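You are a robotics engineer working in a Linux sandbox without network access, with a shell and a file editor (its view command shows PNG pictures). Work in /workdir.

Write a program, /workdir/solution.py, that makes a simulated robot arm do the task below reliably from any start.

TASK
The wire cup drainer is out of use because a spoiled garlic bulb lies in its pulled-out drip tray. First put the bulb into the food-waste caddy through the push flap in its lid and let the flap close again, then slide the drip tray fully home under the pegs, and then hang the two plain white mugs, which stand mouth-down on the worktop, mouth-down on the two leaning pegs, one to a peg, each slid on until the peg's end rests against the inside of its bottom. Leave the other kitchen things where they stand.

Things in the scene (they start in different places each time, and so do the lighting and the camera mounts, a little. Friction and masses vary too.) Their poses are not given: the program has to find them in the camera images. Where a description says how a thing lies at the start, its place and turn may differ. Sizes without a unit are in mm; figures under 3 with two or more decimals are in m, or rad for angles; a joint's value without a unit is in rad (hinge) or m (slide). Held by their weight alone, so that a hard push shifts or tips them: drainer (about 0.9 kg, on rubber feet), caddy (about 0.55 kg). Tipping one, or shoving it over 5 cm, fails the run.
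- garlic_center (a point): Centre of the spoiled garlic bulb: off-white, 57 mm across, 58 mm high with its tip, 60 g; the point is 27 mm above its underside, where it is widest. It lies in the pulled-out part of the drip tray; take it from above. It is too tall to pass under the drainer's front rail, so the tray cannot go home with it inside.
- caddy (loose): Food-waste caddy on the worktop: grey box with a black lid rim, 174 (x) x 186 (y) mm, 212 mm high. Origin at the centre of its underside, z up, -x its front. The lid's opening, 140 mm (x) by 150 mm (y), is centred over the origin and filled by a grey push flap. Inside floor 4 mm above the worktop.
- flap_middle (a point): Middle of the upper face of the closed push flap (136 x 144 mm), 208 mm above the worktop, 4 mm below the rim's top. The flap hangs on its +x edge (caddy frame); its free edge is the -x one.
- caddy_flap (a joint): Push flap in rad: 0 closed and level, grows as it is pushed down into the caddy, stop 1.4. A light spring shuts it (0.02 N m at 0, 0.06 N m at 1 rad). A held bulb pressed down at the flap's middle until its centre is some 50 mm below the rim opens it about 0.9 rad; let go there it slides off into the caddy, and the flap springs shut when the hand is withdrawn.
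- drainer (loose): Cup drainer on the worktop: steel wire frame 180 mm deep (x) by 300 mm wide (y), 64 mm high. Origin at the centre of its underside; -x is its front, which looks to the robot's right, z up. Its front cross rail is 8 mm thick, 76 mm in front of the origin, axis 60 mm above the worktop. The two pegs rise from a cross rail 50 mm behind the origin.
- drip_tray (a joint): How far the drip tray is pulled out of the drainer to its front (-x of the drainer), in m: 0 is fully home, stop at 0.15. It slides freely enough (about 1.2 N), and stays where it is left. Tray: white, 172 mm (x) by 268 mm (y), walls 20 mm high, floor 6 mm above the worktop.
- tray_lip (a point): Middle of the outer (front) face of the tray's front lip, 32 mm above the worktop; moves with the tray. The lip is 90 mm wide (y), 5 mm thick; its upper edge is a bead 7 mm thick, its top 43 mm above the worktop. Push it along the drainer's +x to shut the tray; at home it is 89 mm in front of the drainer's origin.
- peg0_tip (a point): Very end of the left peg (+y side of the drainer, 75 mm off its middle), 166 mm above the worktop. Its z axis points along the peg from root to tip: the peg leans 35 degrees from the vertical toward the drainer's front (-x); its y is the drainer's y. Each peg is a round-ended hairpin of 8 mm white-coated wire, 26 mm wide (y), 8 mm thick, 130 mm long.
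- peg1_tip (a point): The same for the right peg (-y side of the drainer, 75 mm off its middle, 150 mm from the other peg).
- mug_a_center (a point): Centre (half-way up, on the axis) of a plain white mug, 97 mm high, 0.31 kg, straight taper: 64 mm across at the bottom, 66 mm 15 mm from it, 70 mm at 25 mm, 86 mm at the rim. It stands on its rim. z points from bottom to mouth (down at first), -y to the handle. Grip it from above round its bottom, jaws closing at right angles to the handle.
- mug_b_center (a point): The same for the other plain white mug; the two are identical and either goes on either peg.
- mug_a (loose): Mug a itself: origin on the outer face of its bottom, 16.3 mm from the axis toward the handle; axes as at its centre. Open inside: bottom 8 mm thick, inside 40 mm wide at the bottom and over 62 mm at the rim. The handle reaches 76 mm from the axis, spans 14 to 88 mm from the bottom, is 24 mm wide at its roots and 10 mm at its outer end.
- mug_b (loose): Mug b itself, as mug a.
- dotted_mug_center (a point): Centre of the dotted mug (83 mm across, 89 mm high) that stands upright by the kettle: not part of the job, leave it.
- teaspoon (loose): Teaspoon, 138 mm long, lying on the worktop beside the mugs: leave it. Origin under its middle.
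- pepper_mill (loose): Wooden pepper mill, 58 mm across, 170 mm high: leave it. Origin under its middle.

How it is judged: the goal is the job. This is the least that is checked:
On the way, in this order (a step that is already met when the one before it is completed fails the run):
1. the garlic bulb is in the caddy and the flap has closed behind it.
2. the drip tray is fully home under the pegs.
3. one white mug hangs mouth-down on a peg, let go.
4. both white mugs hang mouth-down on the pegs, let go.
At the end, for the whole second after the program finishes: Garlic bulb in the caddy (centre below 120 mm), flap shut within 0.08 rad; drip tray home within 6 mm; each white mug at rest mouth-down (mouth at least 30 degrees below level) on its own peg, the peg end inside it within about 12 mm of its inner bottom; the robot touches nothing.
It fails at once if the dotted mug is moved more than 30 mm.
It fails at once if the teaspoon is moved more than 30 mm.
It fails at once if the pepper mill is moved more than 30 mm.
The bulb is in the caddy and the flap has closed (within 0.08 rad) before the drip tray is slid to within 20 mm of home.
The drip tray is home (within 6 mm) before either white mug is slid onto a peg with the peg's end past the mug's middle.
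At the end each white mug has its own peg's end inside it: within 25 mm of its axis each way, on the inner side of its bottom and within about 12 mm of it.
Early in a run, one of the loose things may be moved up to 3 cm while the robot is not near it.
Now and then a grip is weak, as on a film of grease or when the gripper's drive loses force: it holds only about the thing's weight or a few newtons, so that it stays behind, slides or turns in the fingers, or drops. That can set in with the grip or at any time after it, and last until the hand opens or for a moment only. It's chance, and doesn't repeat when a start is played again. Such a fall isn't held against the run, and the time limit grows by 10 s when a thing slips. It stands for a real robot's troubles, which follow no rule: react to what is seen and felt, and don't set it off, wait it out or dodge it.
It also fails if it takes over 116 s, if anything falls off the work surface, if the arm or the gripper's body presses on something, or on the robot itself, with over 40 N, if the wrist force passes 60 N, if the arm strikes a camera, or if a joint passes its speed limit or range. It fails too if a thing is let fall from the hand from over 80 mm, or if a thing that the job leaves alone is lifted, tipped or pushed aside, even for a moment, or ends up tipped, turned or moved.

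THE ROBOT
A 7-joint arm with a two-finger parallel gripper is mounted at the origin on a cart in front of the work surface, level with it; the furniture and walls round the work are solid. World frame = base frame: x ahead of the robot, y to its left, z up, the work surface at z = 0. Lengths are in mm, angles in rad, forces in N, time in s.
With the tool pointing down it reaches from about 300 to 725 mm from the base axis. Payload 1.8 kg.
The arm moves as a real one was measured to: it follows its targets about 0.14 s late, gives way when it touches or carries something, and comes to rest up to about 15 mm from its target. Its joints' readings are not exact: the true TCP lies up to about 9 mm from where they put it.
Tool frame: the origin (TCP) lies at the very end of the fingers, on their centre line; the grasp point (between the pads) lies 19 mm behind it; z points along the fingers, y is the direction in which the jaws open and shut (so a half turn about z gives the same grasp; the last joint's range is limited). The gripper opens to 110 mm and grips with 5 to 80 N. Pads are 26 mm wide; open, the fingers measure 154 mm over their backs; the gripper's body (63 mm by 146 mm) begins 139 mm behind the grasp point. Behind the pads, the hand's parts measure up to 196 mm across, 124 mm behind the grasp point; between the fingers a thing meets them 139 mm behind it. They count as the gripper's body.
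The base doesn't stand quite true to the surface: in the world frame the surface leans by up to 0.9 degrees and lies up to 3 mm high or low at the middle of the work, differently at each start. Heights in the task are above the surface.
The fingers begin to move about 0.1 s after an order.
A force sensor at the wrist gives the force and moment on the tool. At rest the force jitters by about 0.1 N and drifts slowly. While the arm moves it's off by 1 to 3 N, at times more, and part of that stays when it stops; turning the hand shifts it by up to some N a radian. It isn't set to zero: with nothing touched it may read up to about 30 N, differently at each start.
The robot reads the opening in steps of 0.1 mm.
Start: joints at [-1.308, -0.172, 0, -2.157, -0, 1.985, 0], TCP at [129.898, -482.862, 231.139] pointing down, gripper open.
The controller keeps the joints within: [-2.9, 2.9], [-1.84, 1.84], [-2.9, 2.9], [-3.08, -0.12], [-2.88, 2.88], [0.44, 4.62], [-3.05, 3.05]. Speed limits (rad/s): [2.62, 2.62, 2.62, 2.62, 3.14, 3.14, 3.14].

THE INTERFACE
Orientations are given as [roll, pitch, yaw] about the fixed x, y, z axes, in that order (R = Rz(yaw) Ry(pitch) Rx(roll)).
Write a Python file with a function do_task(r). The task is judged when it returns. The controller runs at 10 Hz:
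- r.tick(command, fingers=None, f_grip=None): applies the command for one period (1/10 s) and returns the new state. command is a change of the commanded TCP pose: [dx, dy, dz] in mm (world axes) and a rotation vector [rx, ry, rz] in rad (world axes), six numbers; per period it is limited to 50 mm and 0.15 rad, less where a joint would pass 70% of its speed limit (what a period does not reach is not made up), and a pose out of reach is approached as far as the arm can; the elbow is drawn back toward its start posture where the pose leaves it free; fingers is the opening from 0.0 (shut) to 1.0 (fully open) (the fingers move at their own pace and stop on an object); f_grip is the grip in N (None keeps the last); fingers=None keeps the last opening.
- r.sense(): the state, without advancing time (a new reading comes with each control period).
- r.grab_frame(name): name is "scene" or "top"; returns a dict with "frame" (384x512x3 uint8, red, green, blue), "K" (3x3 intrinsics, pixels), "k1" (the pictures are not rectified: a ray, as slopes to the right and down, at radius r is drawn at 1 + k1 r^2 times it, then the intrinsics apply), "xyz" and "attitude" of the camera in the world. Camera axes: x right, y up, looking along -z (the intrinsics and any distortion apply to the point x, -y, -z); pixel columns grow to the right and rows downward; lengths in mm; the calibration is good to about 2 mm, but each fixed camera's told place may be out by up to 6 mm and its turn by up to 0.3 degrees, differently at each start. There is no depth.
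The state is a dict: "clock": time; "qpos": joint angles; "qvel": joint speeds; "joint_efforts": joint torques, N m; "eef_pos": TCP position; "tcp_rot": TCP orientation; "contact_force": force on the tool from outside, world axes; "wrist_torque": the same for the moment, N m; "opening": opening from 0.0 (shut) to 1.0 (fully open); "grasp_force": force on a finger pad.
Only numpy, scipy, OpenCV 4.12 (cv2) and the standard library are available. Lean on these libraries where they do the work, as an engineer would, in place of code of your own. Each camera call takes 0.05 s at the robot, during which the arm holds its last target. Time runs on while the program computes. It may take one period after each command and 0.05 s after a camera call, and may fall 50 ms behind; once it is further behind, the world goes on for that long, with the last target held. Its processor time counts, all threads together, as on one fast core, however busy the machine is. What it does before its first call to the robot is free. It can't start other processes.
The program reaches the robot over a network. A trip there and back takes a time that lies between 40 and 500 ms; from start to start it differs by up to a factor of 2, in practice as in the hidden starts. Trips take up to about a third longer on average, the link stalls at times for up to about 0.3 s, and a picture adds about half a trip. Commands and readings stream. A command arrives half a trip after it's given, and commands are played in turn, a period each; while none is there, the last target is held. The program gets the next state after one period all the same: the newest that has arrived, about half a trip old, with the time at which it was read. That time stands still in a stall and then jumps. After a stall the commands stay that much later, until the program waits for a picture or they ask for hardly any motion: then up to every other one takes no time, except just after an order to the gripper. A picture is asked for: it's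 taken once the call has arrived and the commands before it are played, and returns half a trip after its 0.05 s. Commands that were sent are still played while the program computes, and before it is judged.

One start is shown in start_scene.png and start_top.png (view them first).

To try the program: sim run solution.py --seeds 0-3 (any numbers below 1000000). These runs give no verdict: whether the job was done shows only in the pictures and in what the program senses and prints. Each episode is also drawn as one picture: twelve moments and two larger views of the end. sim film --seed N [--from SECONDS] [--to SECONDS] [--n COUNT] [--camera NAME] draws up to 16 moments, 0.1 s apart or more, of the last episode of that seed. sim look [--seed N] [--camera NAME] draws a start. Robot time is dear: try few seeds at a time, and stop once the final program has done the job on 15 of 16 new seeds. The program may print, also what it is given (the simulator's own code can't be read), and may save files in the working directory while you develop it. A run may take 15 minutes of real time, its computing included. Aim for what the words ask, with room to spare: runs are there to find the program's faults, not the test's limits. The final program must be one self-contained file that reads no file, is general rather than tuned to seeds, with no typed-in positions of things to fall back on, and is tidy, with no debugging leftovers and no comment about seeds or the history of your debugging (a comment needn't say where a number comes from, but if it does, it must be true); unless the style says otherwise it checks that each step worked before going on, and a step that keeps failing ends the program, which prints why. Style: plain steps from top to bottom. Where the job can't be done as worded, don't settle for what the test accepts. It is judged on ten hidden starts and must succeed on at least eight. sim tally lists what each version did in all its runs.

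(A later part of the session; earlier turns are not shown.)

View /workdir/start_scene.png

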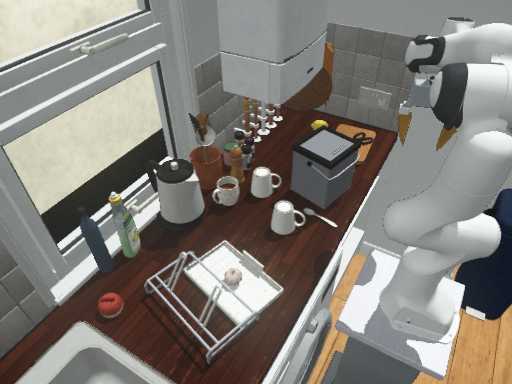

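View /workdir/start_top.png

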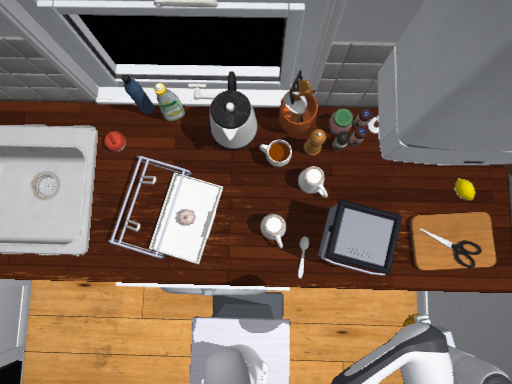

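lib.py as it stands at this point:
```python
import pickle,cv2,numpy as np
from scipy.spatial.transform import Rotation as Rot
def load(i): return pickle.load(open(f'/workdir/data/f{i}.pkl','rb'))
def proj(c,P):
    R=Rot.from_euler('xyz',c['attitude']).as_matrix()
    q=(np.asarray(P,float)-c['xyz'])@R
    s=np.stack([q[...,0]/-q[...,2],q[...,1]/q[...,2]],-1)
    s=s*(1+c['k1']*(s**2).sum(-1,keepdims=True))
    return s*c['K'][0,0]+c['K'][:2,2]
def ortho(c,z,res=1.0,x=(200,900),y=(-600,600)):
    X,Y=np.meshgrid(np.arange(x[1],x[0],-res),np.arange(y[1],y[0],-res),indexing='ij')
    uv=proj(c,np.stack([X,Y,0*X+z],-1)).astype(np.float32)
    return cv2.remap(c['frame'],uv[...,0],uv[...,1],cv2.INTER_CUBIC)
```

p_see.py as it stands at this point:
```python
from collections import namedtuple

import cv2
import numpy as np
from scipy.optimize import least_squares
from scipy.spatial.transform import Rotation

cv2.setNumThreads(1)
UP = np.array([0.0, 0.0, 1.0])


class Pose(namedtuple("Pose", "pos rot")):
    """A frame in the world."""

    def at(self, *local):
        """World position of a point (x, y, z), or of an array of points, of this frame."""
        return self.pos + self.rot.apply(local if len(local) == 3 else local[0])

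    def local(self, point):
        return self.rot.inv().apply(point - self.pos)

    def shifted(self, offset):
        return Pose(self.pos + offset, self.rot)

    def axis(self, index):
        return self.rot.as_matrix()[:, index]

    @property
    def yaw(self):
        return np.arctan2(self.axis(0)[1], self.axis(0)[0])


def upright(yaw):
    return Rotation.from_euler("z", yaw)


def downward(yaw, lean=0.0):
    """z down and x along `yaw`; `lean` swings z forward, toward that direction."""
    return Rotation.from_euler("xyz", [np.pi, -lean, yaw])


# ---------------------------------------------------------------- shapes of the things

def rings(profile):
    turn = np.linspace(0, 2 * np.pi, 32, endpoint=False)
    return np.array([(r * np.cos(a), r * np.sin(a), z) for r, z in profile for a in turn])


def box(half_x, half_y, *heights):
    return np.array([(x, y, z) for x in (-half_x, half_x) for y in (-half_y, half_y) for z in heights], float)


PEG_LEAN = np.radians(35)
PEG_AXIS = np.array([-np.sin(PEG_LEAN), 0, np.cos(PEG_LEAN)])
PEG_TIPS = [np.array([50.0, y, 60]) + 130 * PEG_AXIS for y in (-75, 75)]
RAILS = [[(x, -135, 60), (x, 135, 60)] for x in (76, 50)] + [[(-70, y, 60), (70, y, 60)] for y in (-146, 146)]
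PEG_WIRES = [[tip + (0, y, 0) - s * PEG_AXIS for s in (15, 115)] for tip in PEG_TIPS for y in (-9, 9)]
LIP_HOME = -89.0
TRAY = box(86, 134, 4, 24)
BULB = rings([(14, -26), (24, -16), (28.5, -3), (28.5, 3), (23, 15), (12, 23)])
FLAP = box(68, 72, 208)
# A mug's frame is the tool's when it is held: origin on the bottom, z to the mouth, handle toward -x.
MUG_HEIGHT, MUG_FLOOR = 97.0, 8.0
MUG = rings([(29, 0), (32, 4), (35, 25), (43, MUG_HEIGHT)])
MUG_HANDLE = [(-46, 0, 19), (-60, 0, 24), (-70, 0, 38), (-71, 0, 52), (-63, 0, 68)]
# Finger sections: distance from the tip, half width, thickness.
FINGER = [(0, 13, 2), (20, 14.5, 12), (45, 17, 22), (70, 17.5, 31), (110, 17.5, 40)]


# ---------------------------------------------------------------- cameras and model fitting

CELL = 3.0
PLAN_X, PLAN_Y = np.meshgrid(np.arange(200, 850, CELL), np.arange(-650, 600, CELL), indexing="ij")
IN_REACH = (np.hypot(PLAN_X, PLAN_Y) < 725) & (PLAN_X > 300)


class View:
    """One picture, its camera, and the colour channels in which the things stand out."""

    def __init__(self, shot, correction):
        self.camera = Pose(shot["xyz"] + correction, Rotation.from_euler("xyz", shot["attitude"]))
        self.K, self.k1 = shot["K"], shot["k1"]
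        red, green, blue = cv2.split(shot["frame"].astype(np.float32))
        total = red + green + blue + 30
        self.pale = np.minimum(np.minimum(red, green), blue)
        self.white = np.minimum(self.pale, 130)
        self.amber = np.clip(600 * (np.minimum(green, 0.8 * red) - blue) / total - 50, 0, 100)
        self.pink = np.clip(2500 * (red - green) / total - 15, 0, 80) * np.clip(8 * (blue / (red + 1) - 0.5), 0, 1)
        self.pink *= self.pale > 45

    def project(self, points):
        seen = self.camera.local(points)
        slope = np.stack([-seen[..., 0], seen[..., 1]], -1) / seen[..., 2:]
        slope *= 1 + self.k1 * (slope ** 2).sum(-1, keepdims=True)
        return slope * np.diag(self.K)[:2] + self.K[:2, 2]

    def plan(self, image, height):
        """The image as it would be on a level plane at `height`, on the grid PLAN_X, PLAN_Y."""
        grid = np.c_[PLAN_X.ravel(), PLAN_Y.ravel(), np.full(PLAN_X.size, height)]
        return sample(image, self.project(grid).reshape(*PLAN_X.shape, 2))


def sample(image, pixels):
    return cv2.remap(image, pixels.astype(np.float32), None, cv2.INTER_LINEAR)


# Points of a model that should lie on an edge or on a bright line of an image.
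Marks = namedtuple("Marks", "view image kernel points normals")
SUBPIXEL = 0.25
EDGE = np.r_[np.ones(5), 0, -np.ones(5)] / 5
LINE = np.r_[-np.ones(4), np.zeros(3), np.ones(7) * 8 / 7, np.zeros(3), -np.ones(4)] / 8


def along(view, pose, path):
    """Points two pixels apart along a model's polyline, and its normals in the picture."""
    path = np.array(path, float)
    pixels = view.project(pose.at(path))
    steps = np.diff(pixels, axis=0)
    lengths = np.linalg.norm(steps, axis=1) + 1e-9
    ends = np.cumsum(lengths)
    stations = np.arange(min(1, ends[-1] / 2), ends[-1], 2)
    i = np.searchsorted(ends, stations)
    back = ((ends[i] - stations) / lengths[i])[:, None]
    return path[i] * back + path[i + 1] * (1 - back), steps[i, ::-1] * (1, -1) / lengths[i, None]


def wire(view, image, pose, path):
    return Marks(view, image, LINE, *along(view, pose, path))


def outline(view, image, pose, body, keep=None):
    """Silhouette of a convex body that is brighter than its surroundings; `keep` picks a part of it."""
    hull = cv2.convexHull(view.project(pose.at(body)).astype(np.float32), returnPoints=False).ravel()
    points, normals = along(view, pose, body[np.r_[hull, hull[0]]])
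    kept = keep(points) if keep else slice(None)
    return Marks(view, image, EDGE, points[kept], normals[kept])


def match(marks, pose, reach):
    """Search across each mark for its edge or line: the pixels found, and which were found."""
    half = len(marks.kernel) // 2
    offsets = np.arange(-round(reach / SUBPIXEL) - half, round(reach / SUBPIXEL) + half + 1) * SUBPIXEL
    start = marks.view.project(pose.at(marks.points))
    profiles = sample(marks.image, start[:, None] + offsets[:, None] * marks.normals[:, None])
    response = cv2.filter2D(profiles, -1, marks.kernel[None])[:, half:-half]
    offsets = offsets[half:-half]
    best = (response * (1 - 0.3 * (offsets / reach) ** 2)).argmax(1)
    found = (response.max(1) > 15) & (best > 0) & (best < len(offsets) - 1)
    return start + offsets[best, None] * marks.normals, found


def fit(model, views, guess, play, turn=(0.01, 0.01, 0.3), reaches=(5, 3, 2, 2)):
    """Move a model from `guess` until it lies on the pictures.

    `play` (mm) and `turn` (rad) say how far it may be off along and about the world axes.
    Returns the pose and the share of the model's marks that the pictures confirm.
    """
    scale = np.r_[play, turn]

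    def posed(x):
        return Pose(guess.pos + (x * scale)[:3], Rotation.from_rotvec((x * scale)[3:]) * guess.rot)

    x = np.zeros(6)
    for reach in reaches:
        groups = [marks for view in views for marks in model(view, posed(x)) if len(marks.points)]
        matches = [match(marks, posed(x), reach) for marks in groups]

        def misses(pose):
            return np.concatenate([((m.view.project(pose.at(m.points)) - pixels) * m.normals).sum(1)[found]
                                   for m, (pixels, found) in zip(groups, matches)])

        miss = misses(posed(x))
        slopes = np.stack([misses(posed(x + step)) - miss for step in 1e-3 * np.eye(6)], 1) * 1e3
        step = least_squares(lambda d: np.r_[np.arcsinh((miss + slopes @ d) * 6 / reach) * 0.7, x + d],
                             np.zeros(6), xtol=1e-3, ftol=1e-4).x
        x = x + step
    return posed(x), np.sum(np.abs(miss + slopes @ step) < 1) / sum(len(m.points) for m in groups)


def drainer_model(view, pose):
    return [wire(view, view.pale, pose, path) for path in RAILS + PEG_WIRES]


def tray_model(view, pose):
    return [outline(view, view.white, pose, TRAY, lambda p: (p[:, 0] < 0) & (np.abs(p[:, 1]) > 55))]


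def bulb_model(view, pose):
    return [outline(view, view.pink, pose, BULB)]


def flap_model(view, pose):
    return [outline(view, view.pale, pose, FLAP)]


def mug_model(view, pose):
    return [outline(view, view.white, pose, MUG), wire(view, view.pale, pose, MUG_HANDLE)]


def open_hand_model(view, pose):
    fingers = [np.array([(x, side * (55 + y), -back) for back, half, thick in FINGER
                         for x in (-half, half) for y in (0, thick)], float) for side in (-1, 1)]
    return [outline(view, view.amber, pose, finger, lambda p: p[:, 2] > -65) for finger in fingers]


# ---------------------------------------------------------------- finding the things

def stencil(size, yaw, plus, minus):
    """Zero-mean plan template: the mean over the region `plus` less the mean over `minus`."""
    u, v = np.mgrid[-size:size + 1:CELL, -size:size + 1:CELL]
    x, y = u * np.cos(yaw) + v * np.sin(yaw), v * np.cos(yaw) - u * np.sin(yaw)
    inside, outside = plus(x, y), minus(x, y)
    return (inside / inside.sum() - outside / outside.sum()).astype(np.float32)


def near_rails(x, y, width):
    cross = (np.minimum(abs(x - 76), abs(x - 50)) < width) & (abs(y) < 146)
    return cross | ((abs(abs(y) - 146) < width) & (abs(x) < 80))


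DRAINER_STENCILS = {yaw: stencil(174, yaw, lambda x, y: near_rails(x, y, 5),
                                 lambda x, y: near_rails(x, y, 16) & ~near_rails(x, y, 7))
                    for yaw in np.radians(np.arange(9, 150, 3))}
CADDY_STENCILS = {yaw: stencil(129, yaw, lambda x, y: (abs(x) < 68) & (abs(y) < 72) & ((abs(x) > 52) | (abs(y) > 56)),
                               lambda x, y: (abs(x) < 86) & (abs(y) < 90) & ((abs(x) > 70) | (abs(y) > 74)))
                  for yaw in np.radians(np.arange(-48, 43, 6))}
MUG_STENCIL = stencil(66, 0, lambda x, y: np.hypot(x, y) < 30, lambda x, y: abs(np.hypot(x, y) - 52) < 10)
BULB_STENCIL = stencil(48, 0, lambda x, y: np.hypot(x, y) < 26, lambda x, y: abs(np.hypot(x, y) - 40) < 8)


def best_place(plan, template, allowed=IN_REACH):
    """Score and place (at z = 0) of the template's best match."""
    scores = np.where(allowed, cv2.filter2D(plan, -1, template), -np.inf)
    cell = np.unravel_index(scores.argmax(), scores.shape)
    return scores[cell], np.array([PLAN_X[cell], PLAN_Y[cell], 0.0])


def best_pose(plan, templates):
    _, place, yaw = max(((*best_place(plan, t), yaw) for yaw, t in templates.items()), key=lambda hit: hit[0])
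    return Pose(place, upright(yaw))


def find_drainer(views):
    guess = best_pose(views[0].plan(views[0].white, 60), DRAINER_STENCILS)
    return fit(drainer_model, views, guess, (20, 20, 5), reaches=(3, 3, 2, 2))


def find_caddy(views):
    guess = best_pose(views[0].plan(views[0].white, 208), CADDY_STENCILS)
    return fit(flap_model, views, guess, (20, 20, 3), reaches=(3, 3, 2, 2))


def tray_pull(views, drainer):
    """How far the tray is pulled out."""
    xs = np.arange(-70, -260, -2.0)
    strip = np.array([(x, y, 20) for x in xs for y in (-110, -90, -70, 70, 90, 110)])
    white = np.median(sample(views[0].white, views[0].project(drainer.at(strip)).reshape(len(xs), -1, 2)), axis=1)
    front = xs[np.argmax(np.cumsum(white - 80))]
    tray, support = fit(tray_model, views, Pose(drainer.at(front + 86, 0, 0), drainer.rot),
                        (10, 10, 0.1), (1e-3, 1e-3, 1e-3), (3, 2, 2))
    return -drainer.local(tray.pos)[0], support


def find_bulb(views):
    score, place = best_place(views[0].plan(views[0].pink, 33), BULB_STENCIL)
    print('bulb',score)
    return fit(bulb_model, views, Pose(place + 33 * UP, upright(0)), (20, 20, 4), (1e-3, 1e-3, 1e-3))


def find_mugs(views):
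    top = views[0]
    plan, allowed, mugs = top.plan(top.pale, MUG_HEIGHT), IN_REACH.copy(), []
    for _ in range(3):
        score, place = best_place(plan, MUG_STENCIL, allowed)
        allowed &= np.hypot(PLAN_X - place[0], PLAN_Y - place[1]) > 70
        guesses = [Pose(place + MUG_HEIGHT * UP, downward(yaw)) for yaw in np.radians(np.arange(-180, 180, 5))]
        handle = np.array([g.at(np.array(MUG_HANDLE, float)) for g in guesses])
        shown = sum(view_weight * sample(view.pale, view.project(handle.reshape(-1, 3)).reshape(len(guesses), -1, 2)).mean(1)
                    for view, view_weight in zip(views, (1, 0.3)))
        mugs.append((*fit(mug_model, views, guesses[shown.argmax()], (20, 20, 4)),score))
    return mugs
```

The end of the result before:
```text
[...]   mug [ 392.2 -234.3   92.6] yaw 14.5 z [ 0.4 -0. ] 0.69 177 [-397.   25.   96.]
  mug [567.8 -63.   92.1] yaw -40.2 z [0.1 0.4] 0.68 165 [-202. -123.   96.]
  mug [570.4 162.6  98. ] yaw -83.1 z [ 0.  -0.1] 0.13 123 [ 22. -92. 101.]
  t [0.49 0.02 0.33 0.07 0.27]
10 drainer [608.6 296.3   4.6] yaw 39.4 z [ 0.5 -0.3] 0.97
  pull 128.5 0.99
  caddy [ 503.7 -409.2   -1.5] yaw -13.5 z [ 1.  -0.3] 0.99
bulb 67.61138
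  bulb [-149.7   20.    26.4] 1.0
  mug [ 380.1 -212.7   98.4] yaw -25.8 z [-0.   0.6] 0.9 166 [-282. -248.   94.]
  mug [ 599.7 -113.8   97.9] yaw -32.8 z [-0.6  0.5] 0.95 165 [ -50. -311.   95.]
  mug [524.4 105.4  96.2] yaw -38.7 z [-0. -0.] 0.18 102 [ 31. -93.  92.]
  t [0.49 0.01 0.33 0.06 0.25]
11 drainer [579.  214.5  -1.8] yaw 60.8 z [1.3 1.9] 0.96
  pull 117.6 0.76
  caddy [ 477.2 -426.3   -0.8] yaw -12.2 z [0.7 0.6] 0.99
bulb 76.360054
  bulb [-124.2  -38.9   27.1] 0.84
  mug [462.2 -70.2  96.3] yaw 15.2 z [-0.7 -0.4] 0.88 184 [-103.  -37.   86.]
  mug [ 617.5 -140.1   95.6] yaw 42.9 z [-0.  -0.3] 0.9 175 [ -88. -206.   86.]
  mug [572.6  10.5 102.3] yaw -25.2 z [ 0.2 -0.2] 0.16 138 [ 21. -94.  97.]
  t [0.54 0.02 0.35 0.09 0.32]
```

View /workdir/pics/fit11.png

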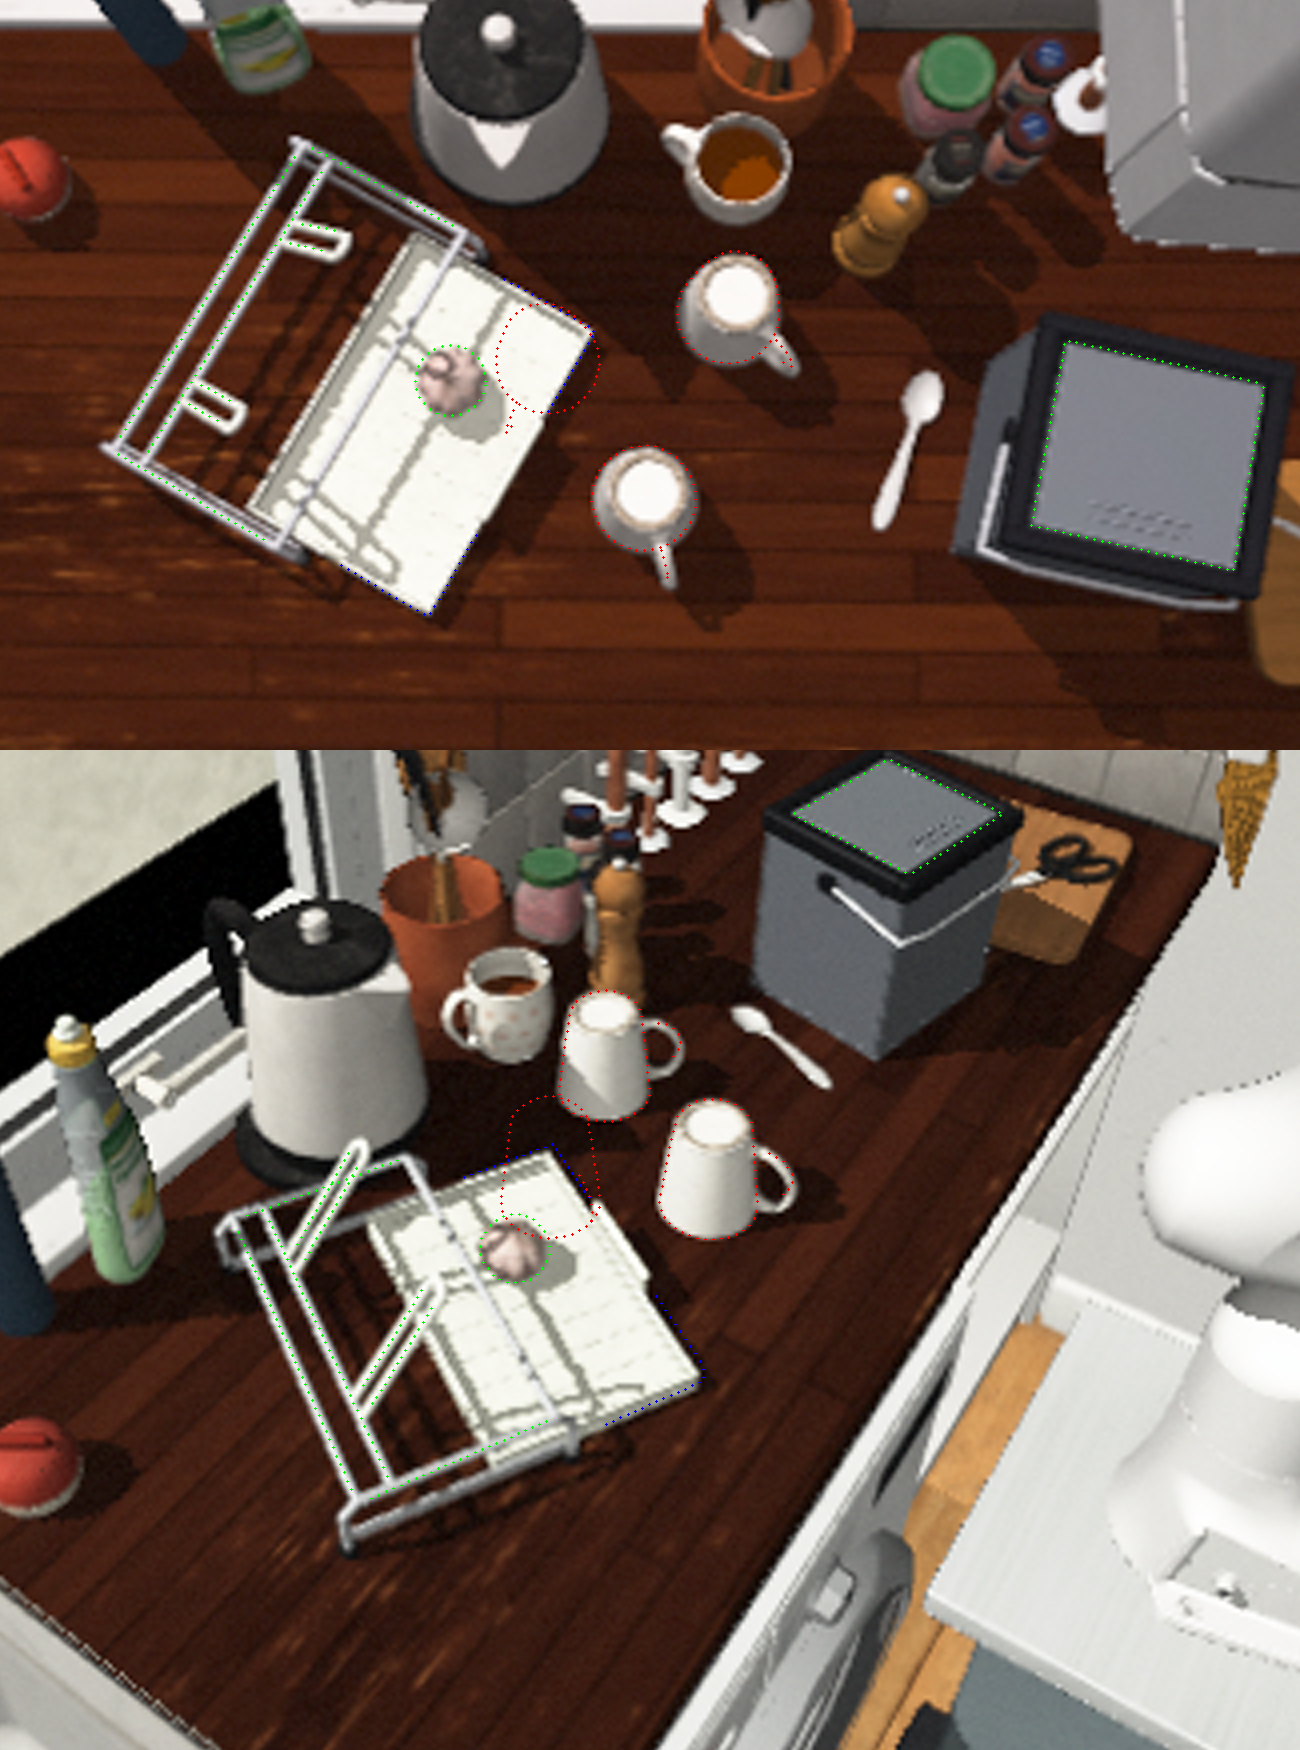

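```bash
cd /workdir; python3 - <<'E'
from lib import *
d=load(10)
a=cv2.resize(d['top']['frame'][0:200,312:512,::-1],None,fx=4,fy=4,interpolation=cv2.INTER_CUBIC)
b=cv2.resize(d['scene']['frame'][0:200,180:380,::-1],None,fx=4,fy=4,interpolation=cv2.INTER_CUBIC)
cv2.imwrite('pics/a.png',np.hstack([a,b]))
E
```

View /workdir/pics/a.png

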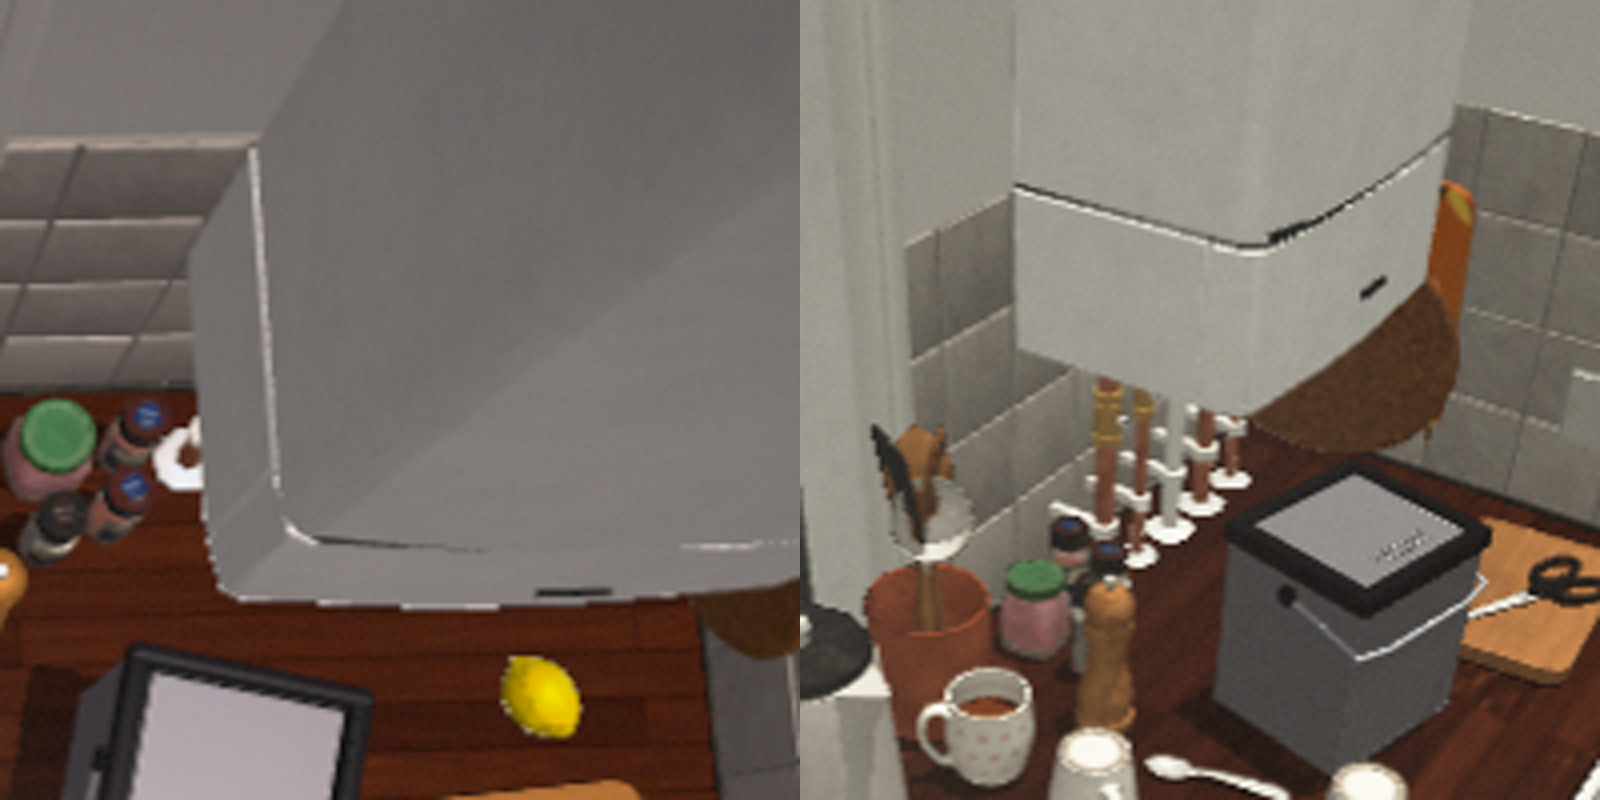

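```bash
cd /workdir; cat > kin.py <<'E'
import numpy as np
from scipy.spatial.transform import Rotation as Rot
DH=[(0,333,0),(0,0,-np.pi/2),(0,316,np.pi/2),(82.5,0,np.pi/2),(-82.5,384,-np.pi/2),(0,0,np.pi/2),(88,0,np.pi/2)]
def fk(q,L=0):
    T=np.eye(4);out=[]
    for (a,d,al),t in zip(DH,q):
        ca,sa,c,s=np.cos(al),np.sin(al),np.cos(t),np.sin(t)
        T=T@np.array([[c,-s,0,a],[s*ca,c*ca,-sa,-d*sa],[s*sa,c*sa,ca,d*ca],[0,0,0,1]]);out.append(T)
    return out
E
python3 - <<'E'
from lib import *
from kin import *
from scipy.optimize import least_squares
d=load(10)
def tri(a,b):
    a=np.array(a)/4+(312,0)-.375;b=(np.array(b)-(800,0))/4+(180,0)-.375
    r=least_squares(lambda p:np.r_[proj(d['top'],p)-a,proj(d['scene'],p)-b],[600,-300,400]);print(r.x.round(),r.fun.round(1))
tri((228,592),(1235,415));tri((298,533),(1250,250));tri((573,592),(1373,289));tri((255,150),(1015,187));tri((192,255),(1018,345))
print(fk(d['s']['qpos'])[-1].round(2),d['s']['eef_pos'])
E
```

```text
[ 633. -391.  289.] [-0.4 -0.8  1.1  0.2]
[ 635. -392.  444.] [-0.3 -0.6  1.   0.2]
[ 613. -608.  340.] [ 0.1  0.2 -0.3 -0.1]
[ 879. -381.  445.] [-0.1 -0.2  0.3  0.1]
[ 876. -381.  290.] [-0.1 -0.1  0.2  0.1]
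[[ 2.6000e-01 -9.7000e-01  0.0000e+00  1.2984e+02]
 [-9.7000e-01 -2.6000e-01 -0.0000e+00 -4.8262e+02]
 [ 0.0000e+00 -0.0000e+00 -1.0000e+00  5.7956e+02]
 [ 0.0000e+00  0.0000e+00  0.0000e+00  1.0000e+00]] [ 129.87007349 -482.73199344  231.25593389]
```

```bash
cd /workdir; python3 - <<'E'
s=open('p_see.py').read()
s=s[:s.index('def find_drainer')]
s=s.replace('''    def __init__(self, shot, correction):
        self.camera = Pose(shot["xyz"] + correction, Rotation.from_euler("xyz", shot["attitude"]))
        self.K, self.k1 = shot["K"], shot["k1"]
''','''    def __init__(self, shot, offsets=()):
        self.place, self.axes = shot["xyz"], Rotation.from_euler("xyz", shot["attitude"]).as_matrix()
        self.K, self.k1 = shot["K"], shot["k1"]
        self.offsets = offsets  # rows (y, dx, dy, dz): this camera's disagreement with the arm along the worktop
''')
s=s.replace('''        seen = self.camera.local(points)
''','''        if len(self.offsets):
            ys, *columns = np.transpose(self.offsets)
            points = points + np.stack([np.interp(points[..., 1], ys, column) for column in columns], -1)
        seen = (points - self.place) @ self.axes
''')
s=s.replace("TRAY = box(86, 134, 4, 24)","TRAY = box(86, 134, 4, 22)")
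s+='''def find_drainer(views, before=None):
    stencils = {yaw: s for yaw, s in DRAINER_STENCILS.items() if before is None or abs(yaw - before.yaw) < 0.3}
    guess = best_pose(views[0].plan(views[0].white, 60), stencils)
    drainer, support = fit(drainer_model, views, guess, (20, 20, 4), (0.005, 0.005, 0.3), (3, 3, 2, 2))
    check(support > 0.5, "the drainer is not to be seen")
    return drainer


def find_caddy(views):
    """The caddy's pose, by its shut flap."""
    guess = best_pose(views[0].plan(views[0].white, FLAP_HEIGHT), CADDY_STENCILS)
    return fit(flap_model, views, guess, (20, 20, 3), reaches=(3, 3, 2, 2))


def tray_pull(views, drainer):
    """How far the tray is pulled out."""
    xs = np.arange(-70, -260, -2.0)
    strip = np.array([(x, y, 20) for x in xs for y in (-110, -90, -70, 70, 90, 110)])
    white = np.median(sample(views[0].white, views[0].project(drainer.at(strip)).reshape(len(xs), -1, 2)), axis=1)
    front = xs[np.argmax(np.cumsum(white - 80))]
    tray, support = fit(tray_model, views, Pose(drainer.at(front + 86, 0, 0), drainer.rot),
                        (10, 10, 0.1), (1e-3, 1e-3, 1e-3), (3, 2, 2))
    check(support > 0.3, "the drip tray is not to be seen")
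    return -drainer.local(tray.pos)[0]


def find_bulb(views, height):
    """Centre of the bulb, if it is to be seen at about this height."""
    plan = sum(view.plan(view.pink, height) for view in views)
    score, place = best_place(plan, BULB_STENCIL)
    if score < 40:
        return None
    return fit(bulb_model, views, Pose(place + height * UP, upright(0)), (20, 20, 1), (1e-3, 1e-3, 1e-3))[0].pos


def standing_mugs(views):
    """The white mugs that stand mouth-down on the worktop."""
    top = views[0]
    plan, allowed, mugs = top.plan(top.pale, MUG_HEIGHT), IN_REACH.copy(), []
    handle = np.array([(x, y, 30) for y in (0, -18, 18) for x in range(-52, -72, -4)], float)
    for _ in range(4):
        _, place = best_place(plan, MUG_STENCIL, allowed)
        allowed &= np.hypot(PLAN_X - place[0], PLAN_Y - place[1]) > 70
        guesses = [Pose(place + MUG_HEIGHT * UP, downward(yaw)) for yaw in np.radians(np.arange(-180, 180, 5))]
        pale = sample(top.pale, top.project(np.array([g.at(handle) for g in guesses]))).reshape(-1, 3, 5).mean(2)
        mug, support = fit(mug_model, views, guesses[np.argmax(pale[:, 0] - pale[:, 1:].max(1))], (20, 20, 4))
        if support > 0.55:
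            mugs.append(mug)
        if len(mugs) == 2:
            break
    return mugs


def held_mug(views, tool):
    """The pose of the mug in the hand, which may have turned about the jaws' axis."""
    tries = []
    for swing in (0, -0.25, 0.25):
        rot = tool.rot * Rotation.from_euler("y", swing)
        tries.append(fit(mug_model, views, Pose(tool.pos - rot.apply([0, 0, MUG_GRIP]), rot), (5, 5, 5), (0.1, 0.1, 0.1)))
        if tries[-1][1] > 0.5:
            break
    return max(tries, key=lambda t: t[1])


def hangs(views, drainer, tip):
    """Whether a mug is seen on this peg, mouth-down, with the peg's end at its inner bottom."""
    guess = hanging_pose(drainer, tip)
    mug, support = fit(mug_model, views, guess, (10, 10, 10), (0.2, 0.2, 0.2), (6, 5, 3, 2, 2))
    end = mug.local(drainer.at(*tip))
    return support > 0.35 and mug.axis(2)[2] < -0.6 and np.hypot(*end[:2]) < 25 and end[2] - MUG_FLOOR < 10


def hanging_pose(drainer, tip):
    """A mug on the peg, handle to the front; it leans a little less than the peg, as it does when let go."""
    rot = downward(drainer.yaw, PEG_LEAN - 0.14)
    return Pose(drainer.at(*tip) - rot.apply([0, 0, MUG_FLOOR]), rot)


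# ---------------------------------------------------------------- the robot

STROKE = 110.0


class Robot:
    """The arm, its gripper and the cameras, as seen over the network."""

    def __init__(self, link):
        self.link, self.state = link, link.sense()
        self.target = self.tool  # the commanded pose
        self.trim = np.zeros(3)  # how far the command has to lead the goal for the soft arm to get there
        self.jaws, self.squeeze = STROKE, 20.0
        self.offsets = {"top": [], "scene": []}
        self.delay = 0.5

    @property
    def tool(self):
        return Pose(np.array(self.state["eef_pos"]), Rotation.from_euler("xyz", self.state["tcp_rot"]))

    @property
    def opening(self):
        return self.state["opening"] * STROKE

    @property
    def force(self):
        return np.array(self.state["contact_force"])

    def tick(self, target=None):
        target = target or self.target
        command = np.r_[target.pos - self.target.pos, (target.rot * self.target.rot.inv()).as_rotvec()]
        self.state, self.target = self.link.tick(command, self.jaws / STROKE, self.squeeze), target

    def move(self, *goals, speed=380.0, until=None):
        """Through the goals, corners rounded. Returns True if `until` cut the move short."""
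        start = self.target
        knots = np.array([np.zeros(6)] + [np.r_[goal.pos + self.trim - start.pos, (goal.rot * start.rot.inv()).as_rotvec()]
                                          for goal in goals])
        legs = np.linalg.norm(np.diff(knots, axis=0).reshape(-1, 2, 3), axis=2)
        times = np.r_[0, np.cumsum((legs / (speed, 1.1)).max(1) + 1e-6)]
        ticks = np.linspace(0, times[-1], int(np.ceil(times[-1] * 10)) + 1)
        ramp = np.array([1, 2, 3, 2, 1]) / 9 if speed > 150 else np.array([1, 2, 1]) / 4
        path = [np.cumsum(np.convolve(np.diff(np.interp(ticks, times, column)), ramp)) for column in knots.T]
        for point in np.transpose(path):
            self.tick(Pose(start.pos + point[:3], Rotation.from_rotvec(point[3:]) * start.rot))
            if until and until():
                return True
        return False

    def rest(self):
        """Wait until the commands have been played and the arm and the fingers stand still."""
        earliest = self.state["clock"] + self.delay
        for _ in range(30):
            before = self.state
            self.tick()
            elapsed = self.state["clock"] - before["clock"]
            travel = np.linalg.norm(self.state["eef_pos"] - before["eef_pos"])
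            travel += STROKE * abs(self.state["opening"] - before["opening"])
            if self.state["clock"] >= earliest and travel < 6 * elapsed:
                return

    def settle(self, goal, within=2.5):
        """Lead the command until the arm is at the goal."""
        for _ in range(3):
            self.rest()
            error = goal.pos - self.tool.pos
            check(np.linalg.norm(error) < 20, "the arm does not get to its goal")
            if np.linalg.norm(error) < within:
                return
            self.trim = self.trim + error
            self.tick(self.target.shifted(error))
            self.tick()
        self.rest()

    def press(self, direction, free, force, travel):
        """Creep along `direction` until the hand meets `force` more than the reading `free`."""
        for _ in range(int(travel / 0.8)):
            if (free - self.force) @ direction > force:
                return True
            self.tick(self.target.shifted(0.8 * direction))
        self.rest()
        return (free - self.force) @ direction > force

    def fingers(self, opening, squeeze=20.0):
        self.jaws, self.squeeze = opening, squeeze
        for _ in range(3):
            self.tick()
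        self.rest()

    def look(self):
        """Views from the top and the scene camera."""
        shots = {name: self.link.grab_frame(name) for name in self.offsets}
        self.state = self.link.sense()
        return [View(shot, self.offsets[name]) for name, shot in shots.items()]


# ---------------------------------------------------------------- the steps

CLEAR = 270.0  # fingertip height that clears everything in the working area
PARK = Pose(np.array([250.0, -210.0, CLEAR]), downward(0.0))  # out of both cameras' way
SHOW_POSES = [Pose(np.array([480.0, -280.0, CLEAR]), downward(0.8, 0.6)),
              Pose(np.array([500.0, 30.0, 200.0]), downward(0.8, 0.6))]
BULB_GRIP = 13.0  # fingertips below the bulb's centre
MUG_GRIP = 35.0  # fingertips below the mug's bottom
FINGER_HALF = 15.0  # half the fingers' width where they meet the tray's lip


def above(pose, height):
    return Pose(np.r_[pose.pos[:2], height], pose.rot)


def calibrate(robot):
    """Show the fingers to both cameras at two places, so that the pictures agree with the arm."""
    robot.move(above(robot.tool, CLEAR + 10), SHOW_POSES[0])
    looks = []
    for pose in SHOW_POSES:
        if looks:
            robot.move(pose)
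        robot.rest()
        looks.append(robot.look())
        tool = robot.tool
        for view, offsets in zip(looks[-1], robot.offsets.values()):
            view.offsets = ()
            seen, support = fit(open_hand_model, [view], tool, (6, 6, 6), (0.005, 0.005, 0.005), (7, 5, 3, 2, 2))
            check(support > 0.4, "the fingers are not to be seen")
            offsets.append(np.r_[tool.pos[1], seen.pos - tool.pos])
            view.offsets = offsets
    return looks


def park(robot):
    robot.trim = np.zeros(3)
    robot.move(above(robot.target, max(CLEAR - 30, robot.target.pos[2])), PARK)
    return robot.look()


def pick_bulb(robot, bulb, yaw):
    grasp = Pose(bulb - BULB_GRIP * UP, downward(yaw))
    robot.jaws = 88.0
    robot.move(above(grasp, max(200.0, robot.target.pos[2] - 40)), grasp.shifted(65 * UP))
    robot.settle(grasp.shifted(65 * UP), 6)
    robot.move(grasp, speed=120)
    robot.settle(grasp, 3)
    robot.fingers(0.0, 25.0)
    robot.trim = np.zeros(3)
    robot.move(above(grasp, CLEAR), speed=280)


def drop_bulb(robot, caddy):
    """Press the held bulb through the flap and let it go. The hand leans away from the wall."""
    rot = downward(caddy.yaw, 0.15)
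    over, inside = (Pose(caddy.at(0, 0, FLAP_HEIGHT + rise) + rot.apply([0, 0, BULB_GRIP]), rot) for rise in (45, -52))
    robot.move(above(over, CLEAR), over)
    robot.settle(over, 4)
    check(robot.opening > 35, "the bulb slipped from the fingers")
    robot.move(inside, speed=100)
    robot.settle(inside, 4)
    robot.fingers(min(robot.opening + 14, 72))
    robot.move(above(over, CLEAR - 20), speed=150)


def push_tray(robot, drainer, pull, mugs):
    """Push the lip with the side of the shut fingers, on the part of it farthest from the mugs."""
    rot, inward = downward(drainer.yaw), drainer.axis(0)
    start_x = LIP_HOME - pull - FINGER_HALF - 10
    obstacles = [mug.at(x, 0, 50) for mug in mugs for x in (0, -45)]
    side = max((0, -15, 15, -30, 30),
               key=lambda y: min([90.0] + [np.linalg.norm((drainer.at(start_x, y, 0) - p)[:2]) for p in obstacles]))
    start, home = (Pose(drainer.at(x, side, 26), rot) for x in (start_x, LIP_HOME - FINGER_HALF))
    robot.jaws = 0.0
    robot.move(above(start, 200), above(start, 65))
    robot.settle(above(start, 65), 3)
    robot.move(start, speed=100)
    robot.rest()
    free = robot.force
    robot.move(home, speed=80, until=lambda: np.linalg.norm(robot.force - free) > 10)
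    robot.rest()
    robot.press(inward, free, 3.5, 16)
    robot.move(home.shifted(-25 * inward), speed=120)


def pick_mug(robot, mug):
    yaw = mug.yaw
    grasp = Pose(mug.pos - MUG_GRIP * UP, downward(yaw))
    over = Pose(mug.pos + 20 * UP, grasp.rot)
    robot.jaws = 98.0
    robot.move(above(grasp, 210), over)
    robot.settle(over, 6)
    robot.move(grasp, speed=120)
    robot.settle(grasp, 2.5)
    robot.fingers(0.0, 50.0)
    check(55 < robot.opening < 85, "the fingers missed the mug")
    return grasp


def hang_mug(robot, drainer, tip):
    hung = hanging_pose(drainer, tip)
    onto = hung.axis(2)
    gap = MUG_HEIGHT - MUG_FLOOR + 20
    ready = Pose(hung.at(0, 0, MUG_GRIP - gap), hung.rot)
    robot.trim = np.zeros(3)
    robot.move(above(robot.target, 255), above(ready, ready.pos[2] + 10), speed=280, until=lambda: robot.opening < 50)
    robot.rest()
    check(robot.opening > 50, "the mug slipped from the fingers")
    views = robot.look()
    tool = robot.tool
    mug, support = held_mug(views, tool)
    check(support > 0.3, "the mug is not to be seen in the hand")
    seated = Pose(hung.at(*mug.local(tool.pos)), tool.rot)
    ready = seated.shifted(-gap * onto)
    robot.trim = robot.target.pos - tool.pos
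    robot.move(ready, speed=100)
    robot.settle(ready, 4)
    free = robot.force
    robot.move(seated, speed=70, until=lambda: np.linalg.norm(robot.force - free) > 10)
    robot.rest()
    robot.press(onto, free, 3.0, 16)
    robot.fingers(100.0)
    robot.move(seated.shifted(-70 * onto), speed=150)


def do_task(r):
    robot = Robot(r)
    first, views = calibrate(robot)
    drainer = find_drainer(first)
    pick_bulb(robot, find_bulb(views, drainer.pos[2] + 33), drainer.yaw)
    caddy, support = find_caddy(robot.look())
    drop_bulb(robot, caddy)
    views = park(robot)
    find_caddy(views)
    drainer = find_drainer(views, drainer)
    push_tray(robot, drainer, tray_pull(views, drainer), standing_mugs(views))
    for tip in PEG_TIPS:
        views = park(robot)
        drainer = find_drainer(views, drainer)
        tray_pull(views, drainer)
        hangs(views, drainer, PEG_TIPS[0])
        pick_mug(robot, min(standing_mugs(views), key=lambda m: m.pos[0]))
        hang_mug(robot, drainer, tip)
    views = park(robot)
    drainer = find_drainer(views, drainer)
    for tip in PEG_TIPS:
        hangs(views, drainer, tip)
'''
s=s.replace("FLAP = box(68, 72, 208)","FLAP_HEIGHT = 208.0\nFLAP = box(68, 72, FLAP_HEIGHT)")
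s=s.replace('''class Pose(''','''class Setback(Exception):
    """A step did not work."""


def check(condition, otherwise):
    if not condition:
        raise Setback(otherwise)


class Pose(''',1)
open('solution.py','w').write(s)
E
cat > tail.py <<'E'


# ======== dev harness
import pickle as _pk, os as _os, traceback as _tb, time as _time
_LOG=dict(ticks=[],shots=[],fits=[],ev=[])
class _Link:
    def __init__(s,r): s.r=r; s.t=0
    def sense(s): x=s.r.sense(); s.t=x['clock']; return x
    def tick(s,c,f=None,g=None):
        x=s.r.tick(c,f,g); s.t=x['clock']; _LOG['ticks'].append((np.array(c),f,x)); return x
    def grab_frame(s,n):
        x=s.r.grab_frame(n); x['id']=len(_LOG['shots']); x['name']=n; x['t']=s.t; _LOG['shots'].append(x); return x
_L=None
def _f(x):
    if isinstance(x,Pose): return f"[{x.pos[0]:.1f} {x.pos[1]:.1f} {x.pos[2]:.1f} yaw {np.degrees(x.yaw):.0f} tilt {np.degrees(np.arccos(min(1,abs(x.axis(2)[2])))):.0f}]"
    if isinstance(x,(tuple,list)): return '('+', '.join(_f(a) for a in x)+')'
    if isinstance(x,(float,np.floating)): return f"{x:.2f}"
    if isinstance(x,np.ndarray): return str(x.round(1))
    return str(x) if not isinstance(x,View) else 'V'
def _ev(s): _LOG['ev'].append(f"{_L.t:6.1f} {s}")
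_vi=View.__init__
def _vinit(s,shot,*a): _vi(s,shot,*a); s.id=shot['id']
View.__init__=_vinit
_fit=fit
def fit(model,views,guess,*a,**k):
    p,s=_fit(model,views,guess,*a,**k)
    _LOG['fits'].append((model.__name__,[(v.id,np.array(v.offsets)) for v in views],p.pos,p.rot.as_quat(),s,guess.pos,guess.rot.as_quat()))
    _ev(f"    fit {model.__name__} #{views[0].id} {_f(p)} {s:.2f} d={_f(p.pos-guess.pos)}"); return p,s
def _wrap(n):
    g=globals()[n]
    def w(*a,**k):
        if a and isinstance(a[0],Robot): _ev(f"> {n}")
        try: x=g(*a,**k)
        except Setback as e: _ev(f"! {n}: {e}"); raise
        if not (a and isinstance(a[0],Robot)): _ev(f"  {n} = {_f(x)}")
        return x
    globals()[n]=w
for _n in 'calibrate park pick_bulb drop_bulb push_tray pick_mug hang_mug tray_pull hangs find_bulb flap_shut lying_mug stand_up poke_flap'.split():
    if _n in globals(): _wrap(_n)
def _wm(n):
    g=getattr(Robot,n)
    def w(s,*a,**k):
        t=_L.t; x=g(s,*a,**k)
        e=f"err {_f(a[0].pos-s.tool.pos)}" if n=='settle' else f"{x} tool {_f(s.tool)}"
        if n=='press': e+=f" dF {_f(s.force-a[1])}"
        _ev(f"  {n} {_L.t-t:.1f}s {e} open {s.opening:.1f} F {_f(s.force)}"); return x
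    setattr(Robot,n,w)
for _n in ('settle','press','fingers'): _wm(_n)
_do=do_task
def do_task(r):
    global _L
    _L=_Link(r)
    try: _do(_L)
    except Exception: print(_tb.format_exc())
    _os.makedirs('/workdir/logs',exist_ok=True)
    n='%.3f'%abs(_LOG['shots'][0]['xyz'][0])
    _pk.dump(_LOG,open(f'/workdir/logs/{n}.pkl','wb'))
    open(f'/workdir/logs/{n}.txt','w').write('\n'.join(_LOG['ev'])+'\n')
    print('log',n,'t',round(_L.t,1), [e for e in _LOG['ev'] if ' ! ' in e])
E
cat > dev.sh <<'E'
cd /workdir; cat solution.py tail.py > dev.py; sim run dev.py --seeds $1
E
cat > fits.py <<'E'
import sys,pickle,numpy as np,cv2
import solution as S
from scipy.spatial.transform import Rotation
L=pickle.load(open(f'logs/{sys.argv[1]}.pkl','rb'))
ids=[int(a) for a in sys.argv[2:]] or range(0,len(L['shots']),2)
rows=[];Z=3 if len(ids)<=4 else 2
for i in ids:
  row=[]
  for j in (i,i+1):
    sh=L['shots'][j]; im=cv2.resize(sh['frame'][...,::-1],None,fx=Z,fy=Z,interpolation=cv2.INTER_CUBIC)
    for name,vs,pos,q,s,_,_ in L['fits']:
      for vid,off in vs:
        if vid==j:
          v=S.View(sh,off); pose=S.Pose(pos,Rotation.from_quat(q))
          for m in getattr(S,name)(v,pose):
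            if len(m.points):
              for p in v.project(pose.at(m.points)): cv2.circle(im,tuple(((p+.5)*Z-.5).round().astype(int)),1 if Z>2 else 0,(0,255,0) if s>.5 else (0,0,255),-1)
    cv2.putText(im,f"{j} t={sh['t']:.0f}",(100*Z,100*Z),0,.7,(0,255,255),2)
    row.append(im[80*Z:300*Z,90*Z:420*Z] if j==i else im[110*Z:330*Z,100*Z:380*Z])
  rows.append(np.hstack(row))
if len(rows)>4:
  if len(rows)%2: rows.append(0*rows[0])
  rows=[np.hstack(rows[k:k+2]) for k in range(0,len(rows),2)]
cv2.imwrite('pics/a.png',np.vstack(rows))
E
time bash dev.sh 0; cat logs/*.txt
```

```text
seed 0: ran (74.3 s, 0.87 s of it while the program computed)
  peaks (forces smoothed over 0.04 s; joint_speed as a share of its limit): {'wrist_N': 5.49, 'joint_speed': 0.73}
  printed:
    Traceback (most recent call last):
      File "/workdir/dev.py", line 630, in do_task
        try: _do(_L)
             ~~~^^^^
      File "/workdir/dev.py", line 573, in do_task
        hang_mug(robot, drainer, tip)
        ~~~~~~~~^^^^^^^^^^^^^^^^^^^^^
      File "/workdir/dev.py", line 610, in w
        try: x=g(*a,**k)
               ~^^^^^^^^
      File "/workdir/dev.py", line 542, in hang_mug
        check(support > 0.3, "the mug is not to be seen in the hand")
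        ~~~~~^^^^^^^^^^^^^^^^^^^^^^^^^^^^^^^^^^^^^^^^^^^^^^^^^^^^^^^^
      File "/workdir/dev.py", line 18, in check
        raise Setback(otherwise)
    program.Setback: the mug is not to be seen in the hand
    
    log 378.804 t 72.9 ['  72.9 ! hang_mug: the mug is not to be seen in the hand']
seed 0 drawn, picture: /workdir/pics/film_14_0.png
1 run
   0.0 > calibrate
   3.7     fit open_hand_model #0 [474.4 -278.9 263.5 yaw 45 tilt 33] 0.97 d=[-1.1  0.9 -0. ]
   3.7     fit open_hand_model #1 [462.8 -282.5 260.0 yaw 45 tilt 33] 0.85 d=[-12.7  -2.7  -3.6]
   6.8     fit open_hand_model #2 [506.5 31.6 189.8 yaw 46 tilt 35] 0.97 d=[ 1.9  0.9 -7.5]
   6.8     fit open_hand_model #3 [495.4 25.4 191.0 yaw 46 tilt 35] 0.88 d=[-9.3 -5.3 -6.3]
   6.8     fit drainer_model #0 [644.6 255.9 7.8 yaw 35 tilt 0] 0.97 d=[ 0.6 -3.1  7.8]
   6.8     fit bulb_model #2 [506.6 210.8 40.2 yaw -0 tilt 0] 0.74 d=[ 0.6 -0.2 -0.6]
   6.8   find_bulb = [506.6 210.8  40.2]
   6.8 > pick_bulb
  10.6   settle 2.3s err [-3.6 -2.2 -1.3] open 88.0 F [ 0.9  3.1 -7.7]
  13.5   settle 2.1s err [1.5 1.8 0.3] open 88.0 F [ 0.8  3.5 -7.6]
  14.3   fingers 0.8s None tool [505.3 209.2 27.0 yaw 35 tilt 1] open 51.3 F [ 0.8  3.5 -7.3]
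  16.3     fit flap_model #4 [524.0 -381.4 -0.8 yaw -10 tilt 1] 0.81 d=[-3.  -1.4 -0.8]
  16.3 > drop_bulb
  20.9   settle 2.5s err [-3.  -0.1 -0.3] open 51.3 F [ 1.3  4.1 -8.2]
  22.7   settle 0.6s err [ 0.9 -0.9 -2.5] open 51.3 F [ 0.4  4.1 -8.1]
  23.5   fingers 0.8s None tool [530.0 -379.7 145.2 yaw -11 tilt 8] open 65.2 F [ 0.6  4.2 -7.5]
  24.5 > park
  26.5     fit flap_model #6 [525.1 -379.8 -1.3 yaw -10 tilt 1] 1.00 d=[-1.9  0.2 -1.3]
  26.5     fit drainer_model #6 [644.6 255.9 7.8 yaw 35 tilt 0] 0.96 d=[ 0.6 -3.1  7.8]
  26.5     fit tray_model #6 [529.6 177.1 8.3 yaw 35 tilt 0] 0.96 d=[-0.2  1.4 -0. ]
  26.5   tray_pull = 139.39
  26.5     fit mug_model #6 [480.4 -51.8 99.3 yaw -43 tilt 1] 0.94 d=[ 7.4 -1.8  2.3]
  26.5     fit mug_model #6 [633.9 -62.0 98.1 yaw 32 tilt 1] 0.86 d=[ 7.9 -3.   1.1]
  26.5 > push_tray
  30.1   settle 1.6s err [0.7 0.2 2.7] open 0.5 F [ 1.2  3.6 -7.8]
  37.0   press 2.6s True tool [560.3 196.1 36.1 yaw 36 tilt 1] dF [-3.9 -1.8  1.5] open 0.5 F [-3.   1.7 -6. ]
  37.6 > park
  40.7     fit drainer_model #8 [645.6 257.0 3.7 yaw 35 tilt 1] 0.63 d=[ 1.6 -2.   3.7]
  40.7     fit tray_model #8 [643.0 256.9 3.7 yaw 35 tilt 1] 0.77 d=[ 2.3  3.3 -0. ]
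  40.7   tray_pull = 2.22
  40.7     fit mug_model #8 [678.0 161.1 156.2 yaw 41 tilt 42] 0.25 d=[ 14.8 -21.5 -22.9]
  40.7   hangs = False
  40.7     fit mug_model #8 [480.4 -51.8 99.1 yaw -43 tilt 1] 0.94 d=[ 7.4 -1.8  2.1]
  40.7     fit mug_model #8 [634.0 -61.9 97.9 yaw 31 tilt 1] 0.86 d=[ 8.  -2.9  0.9]
  40.7 > pick_mug
  43.5   settle 1.3s err [-1.9 -1.1  2.3] open 98.0 F [ 1.5  4.6 -7.6]
  46.4   settle 2.2s err [-0.6 -0.3  0.3] open 98.0 F [ 1.7  4.7 -7.7]
  47.2   fingers 0.8s None tool [481.1 -51.6 63.7 yaw -42 tilt 1] open 68.6 F [ 1.4  4.6 -6.9]
  47.2 > hang_mug
  50.9     fit mug_model #10 [614.7 145.0 271.8 yaw 25 tilt 25] 0.30 d=[ 0.1 -3.5 -1.9]
  50.9     fit mug_model #10 [618.8 149.3 274.1 yaw 23 tilt 19] 0.27 d=[-2.6 -3.8 -2.3]
  50.9     fit mug_model #10 [616.4 140.8 268.9 yaw 25 tilt 27] 0.29 d=[ 7.9 -3.5 -0.1]
  53.5   settle 2.1s err [-3.  -0.5 -1.7] open 68.6 F [  1.3   3.5 -10.6]
  57.2   press 1.2s True tool [669.6 191.4 146.2 yaw 34 tilt 24] dF [-2.  -1.4  2.4] open 68.6 F [-0.8  2.2 -8.2]
  58.1   fingers 0.9s None tool [674.4 194.9 146.9 yaw 35 tilt 25] open 100.0 F [ 1.1  3.6 -8.1]
  59.0 > park
  61.6     fit drainer_model #12 [646.1 259.7 -2.4 yaw 35 tilt 0] 0.51 d=[ 2.1  0.7 -2.4]
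  61.6     fit tray_model #12 [644.5 256.6 -2.5 yaw 35 tilt 0] 0.80 d=[3.4 0.3 0. ]
  61.6   tray_pull = 3.07
  61.6     fit mug_model #12 [655.0 168.9 157.3 yaw 18 tilt 53] 0.21 d=[-10.3 -13.8 -14.3]
  61.6   hangs = False
  61.6     fit mug_model #12 [633.9 -61.9 98.3 yaw 30 tilt 1] 0.85 d=[ 7.9 -2.9  1.3]
  61.6     fit mug_model #12 [282.9 -353.9 97.2 yaw -80 tilt 0] 0.17 d=[-19.1  -6.9   0.2]
  61.6     fit mug_model #12 [377.8 521.4 96.9 yaw -68 tilt 0] 0.07 d=[ 0.8 -1.6 -0.1]
  61.6     fit mug_model #12 [537.7 299.3 103.8 yaw 123 tilt 0] 0.21 d=[ 4.7 10.3  6.8]
  61.6 > pick_mug
  65.1   settle 1.5s err [-4.2  1.8 -0.1] open 98.0 F [ 1.1  3.7 -7.7]
  68.2   settle 2.4s err [ 0.   0.5 -0.3] open 98.0 F [ 0.9  3.4 -7.2]
  69.0   fingers 0.8s None tool [634.1 -62.5 63.4 yaw 30 tilt 0] open 69.1 F [ 0.4  3.6 -6.4]
  69.0 > hang_mug
  72.9     fit mug_model #14 [542.9 272.3 266.3 yaw 33 tilt 27] 0.15 d=[ 1.  -4.1  3. ]
  72.9     fit mug_model #14 [558.5 289.3 252.0 yaw 39 tilt 6] 0.19 d=[  9.8   8.  -14.1]
  72.9     fit mug_model #14 [538.3 263.8 262.1 yaw 56 tilt 43] 0.21 d=[ 2.4 -8.3  3.5]
  72.9 ! hang_mug: the mug is not to be seen in the hand

real	3m34.927s
user	0m0.042s
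sys	0m0.016s
```

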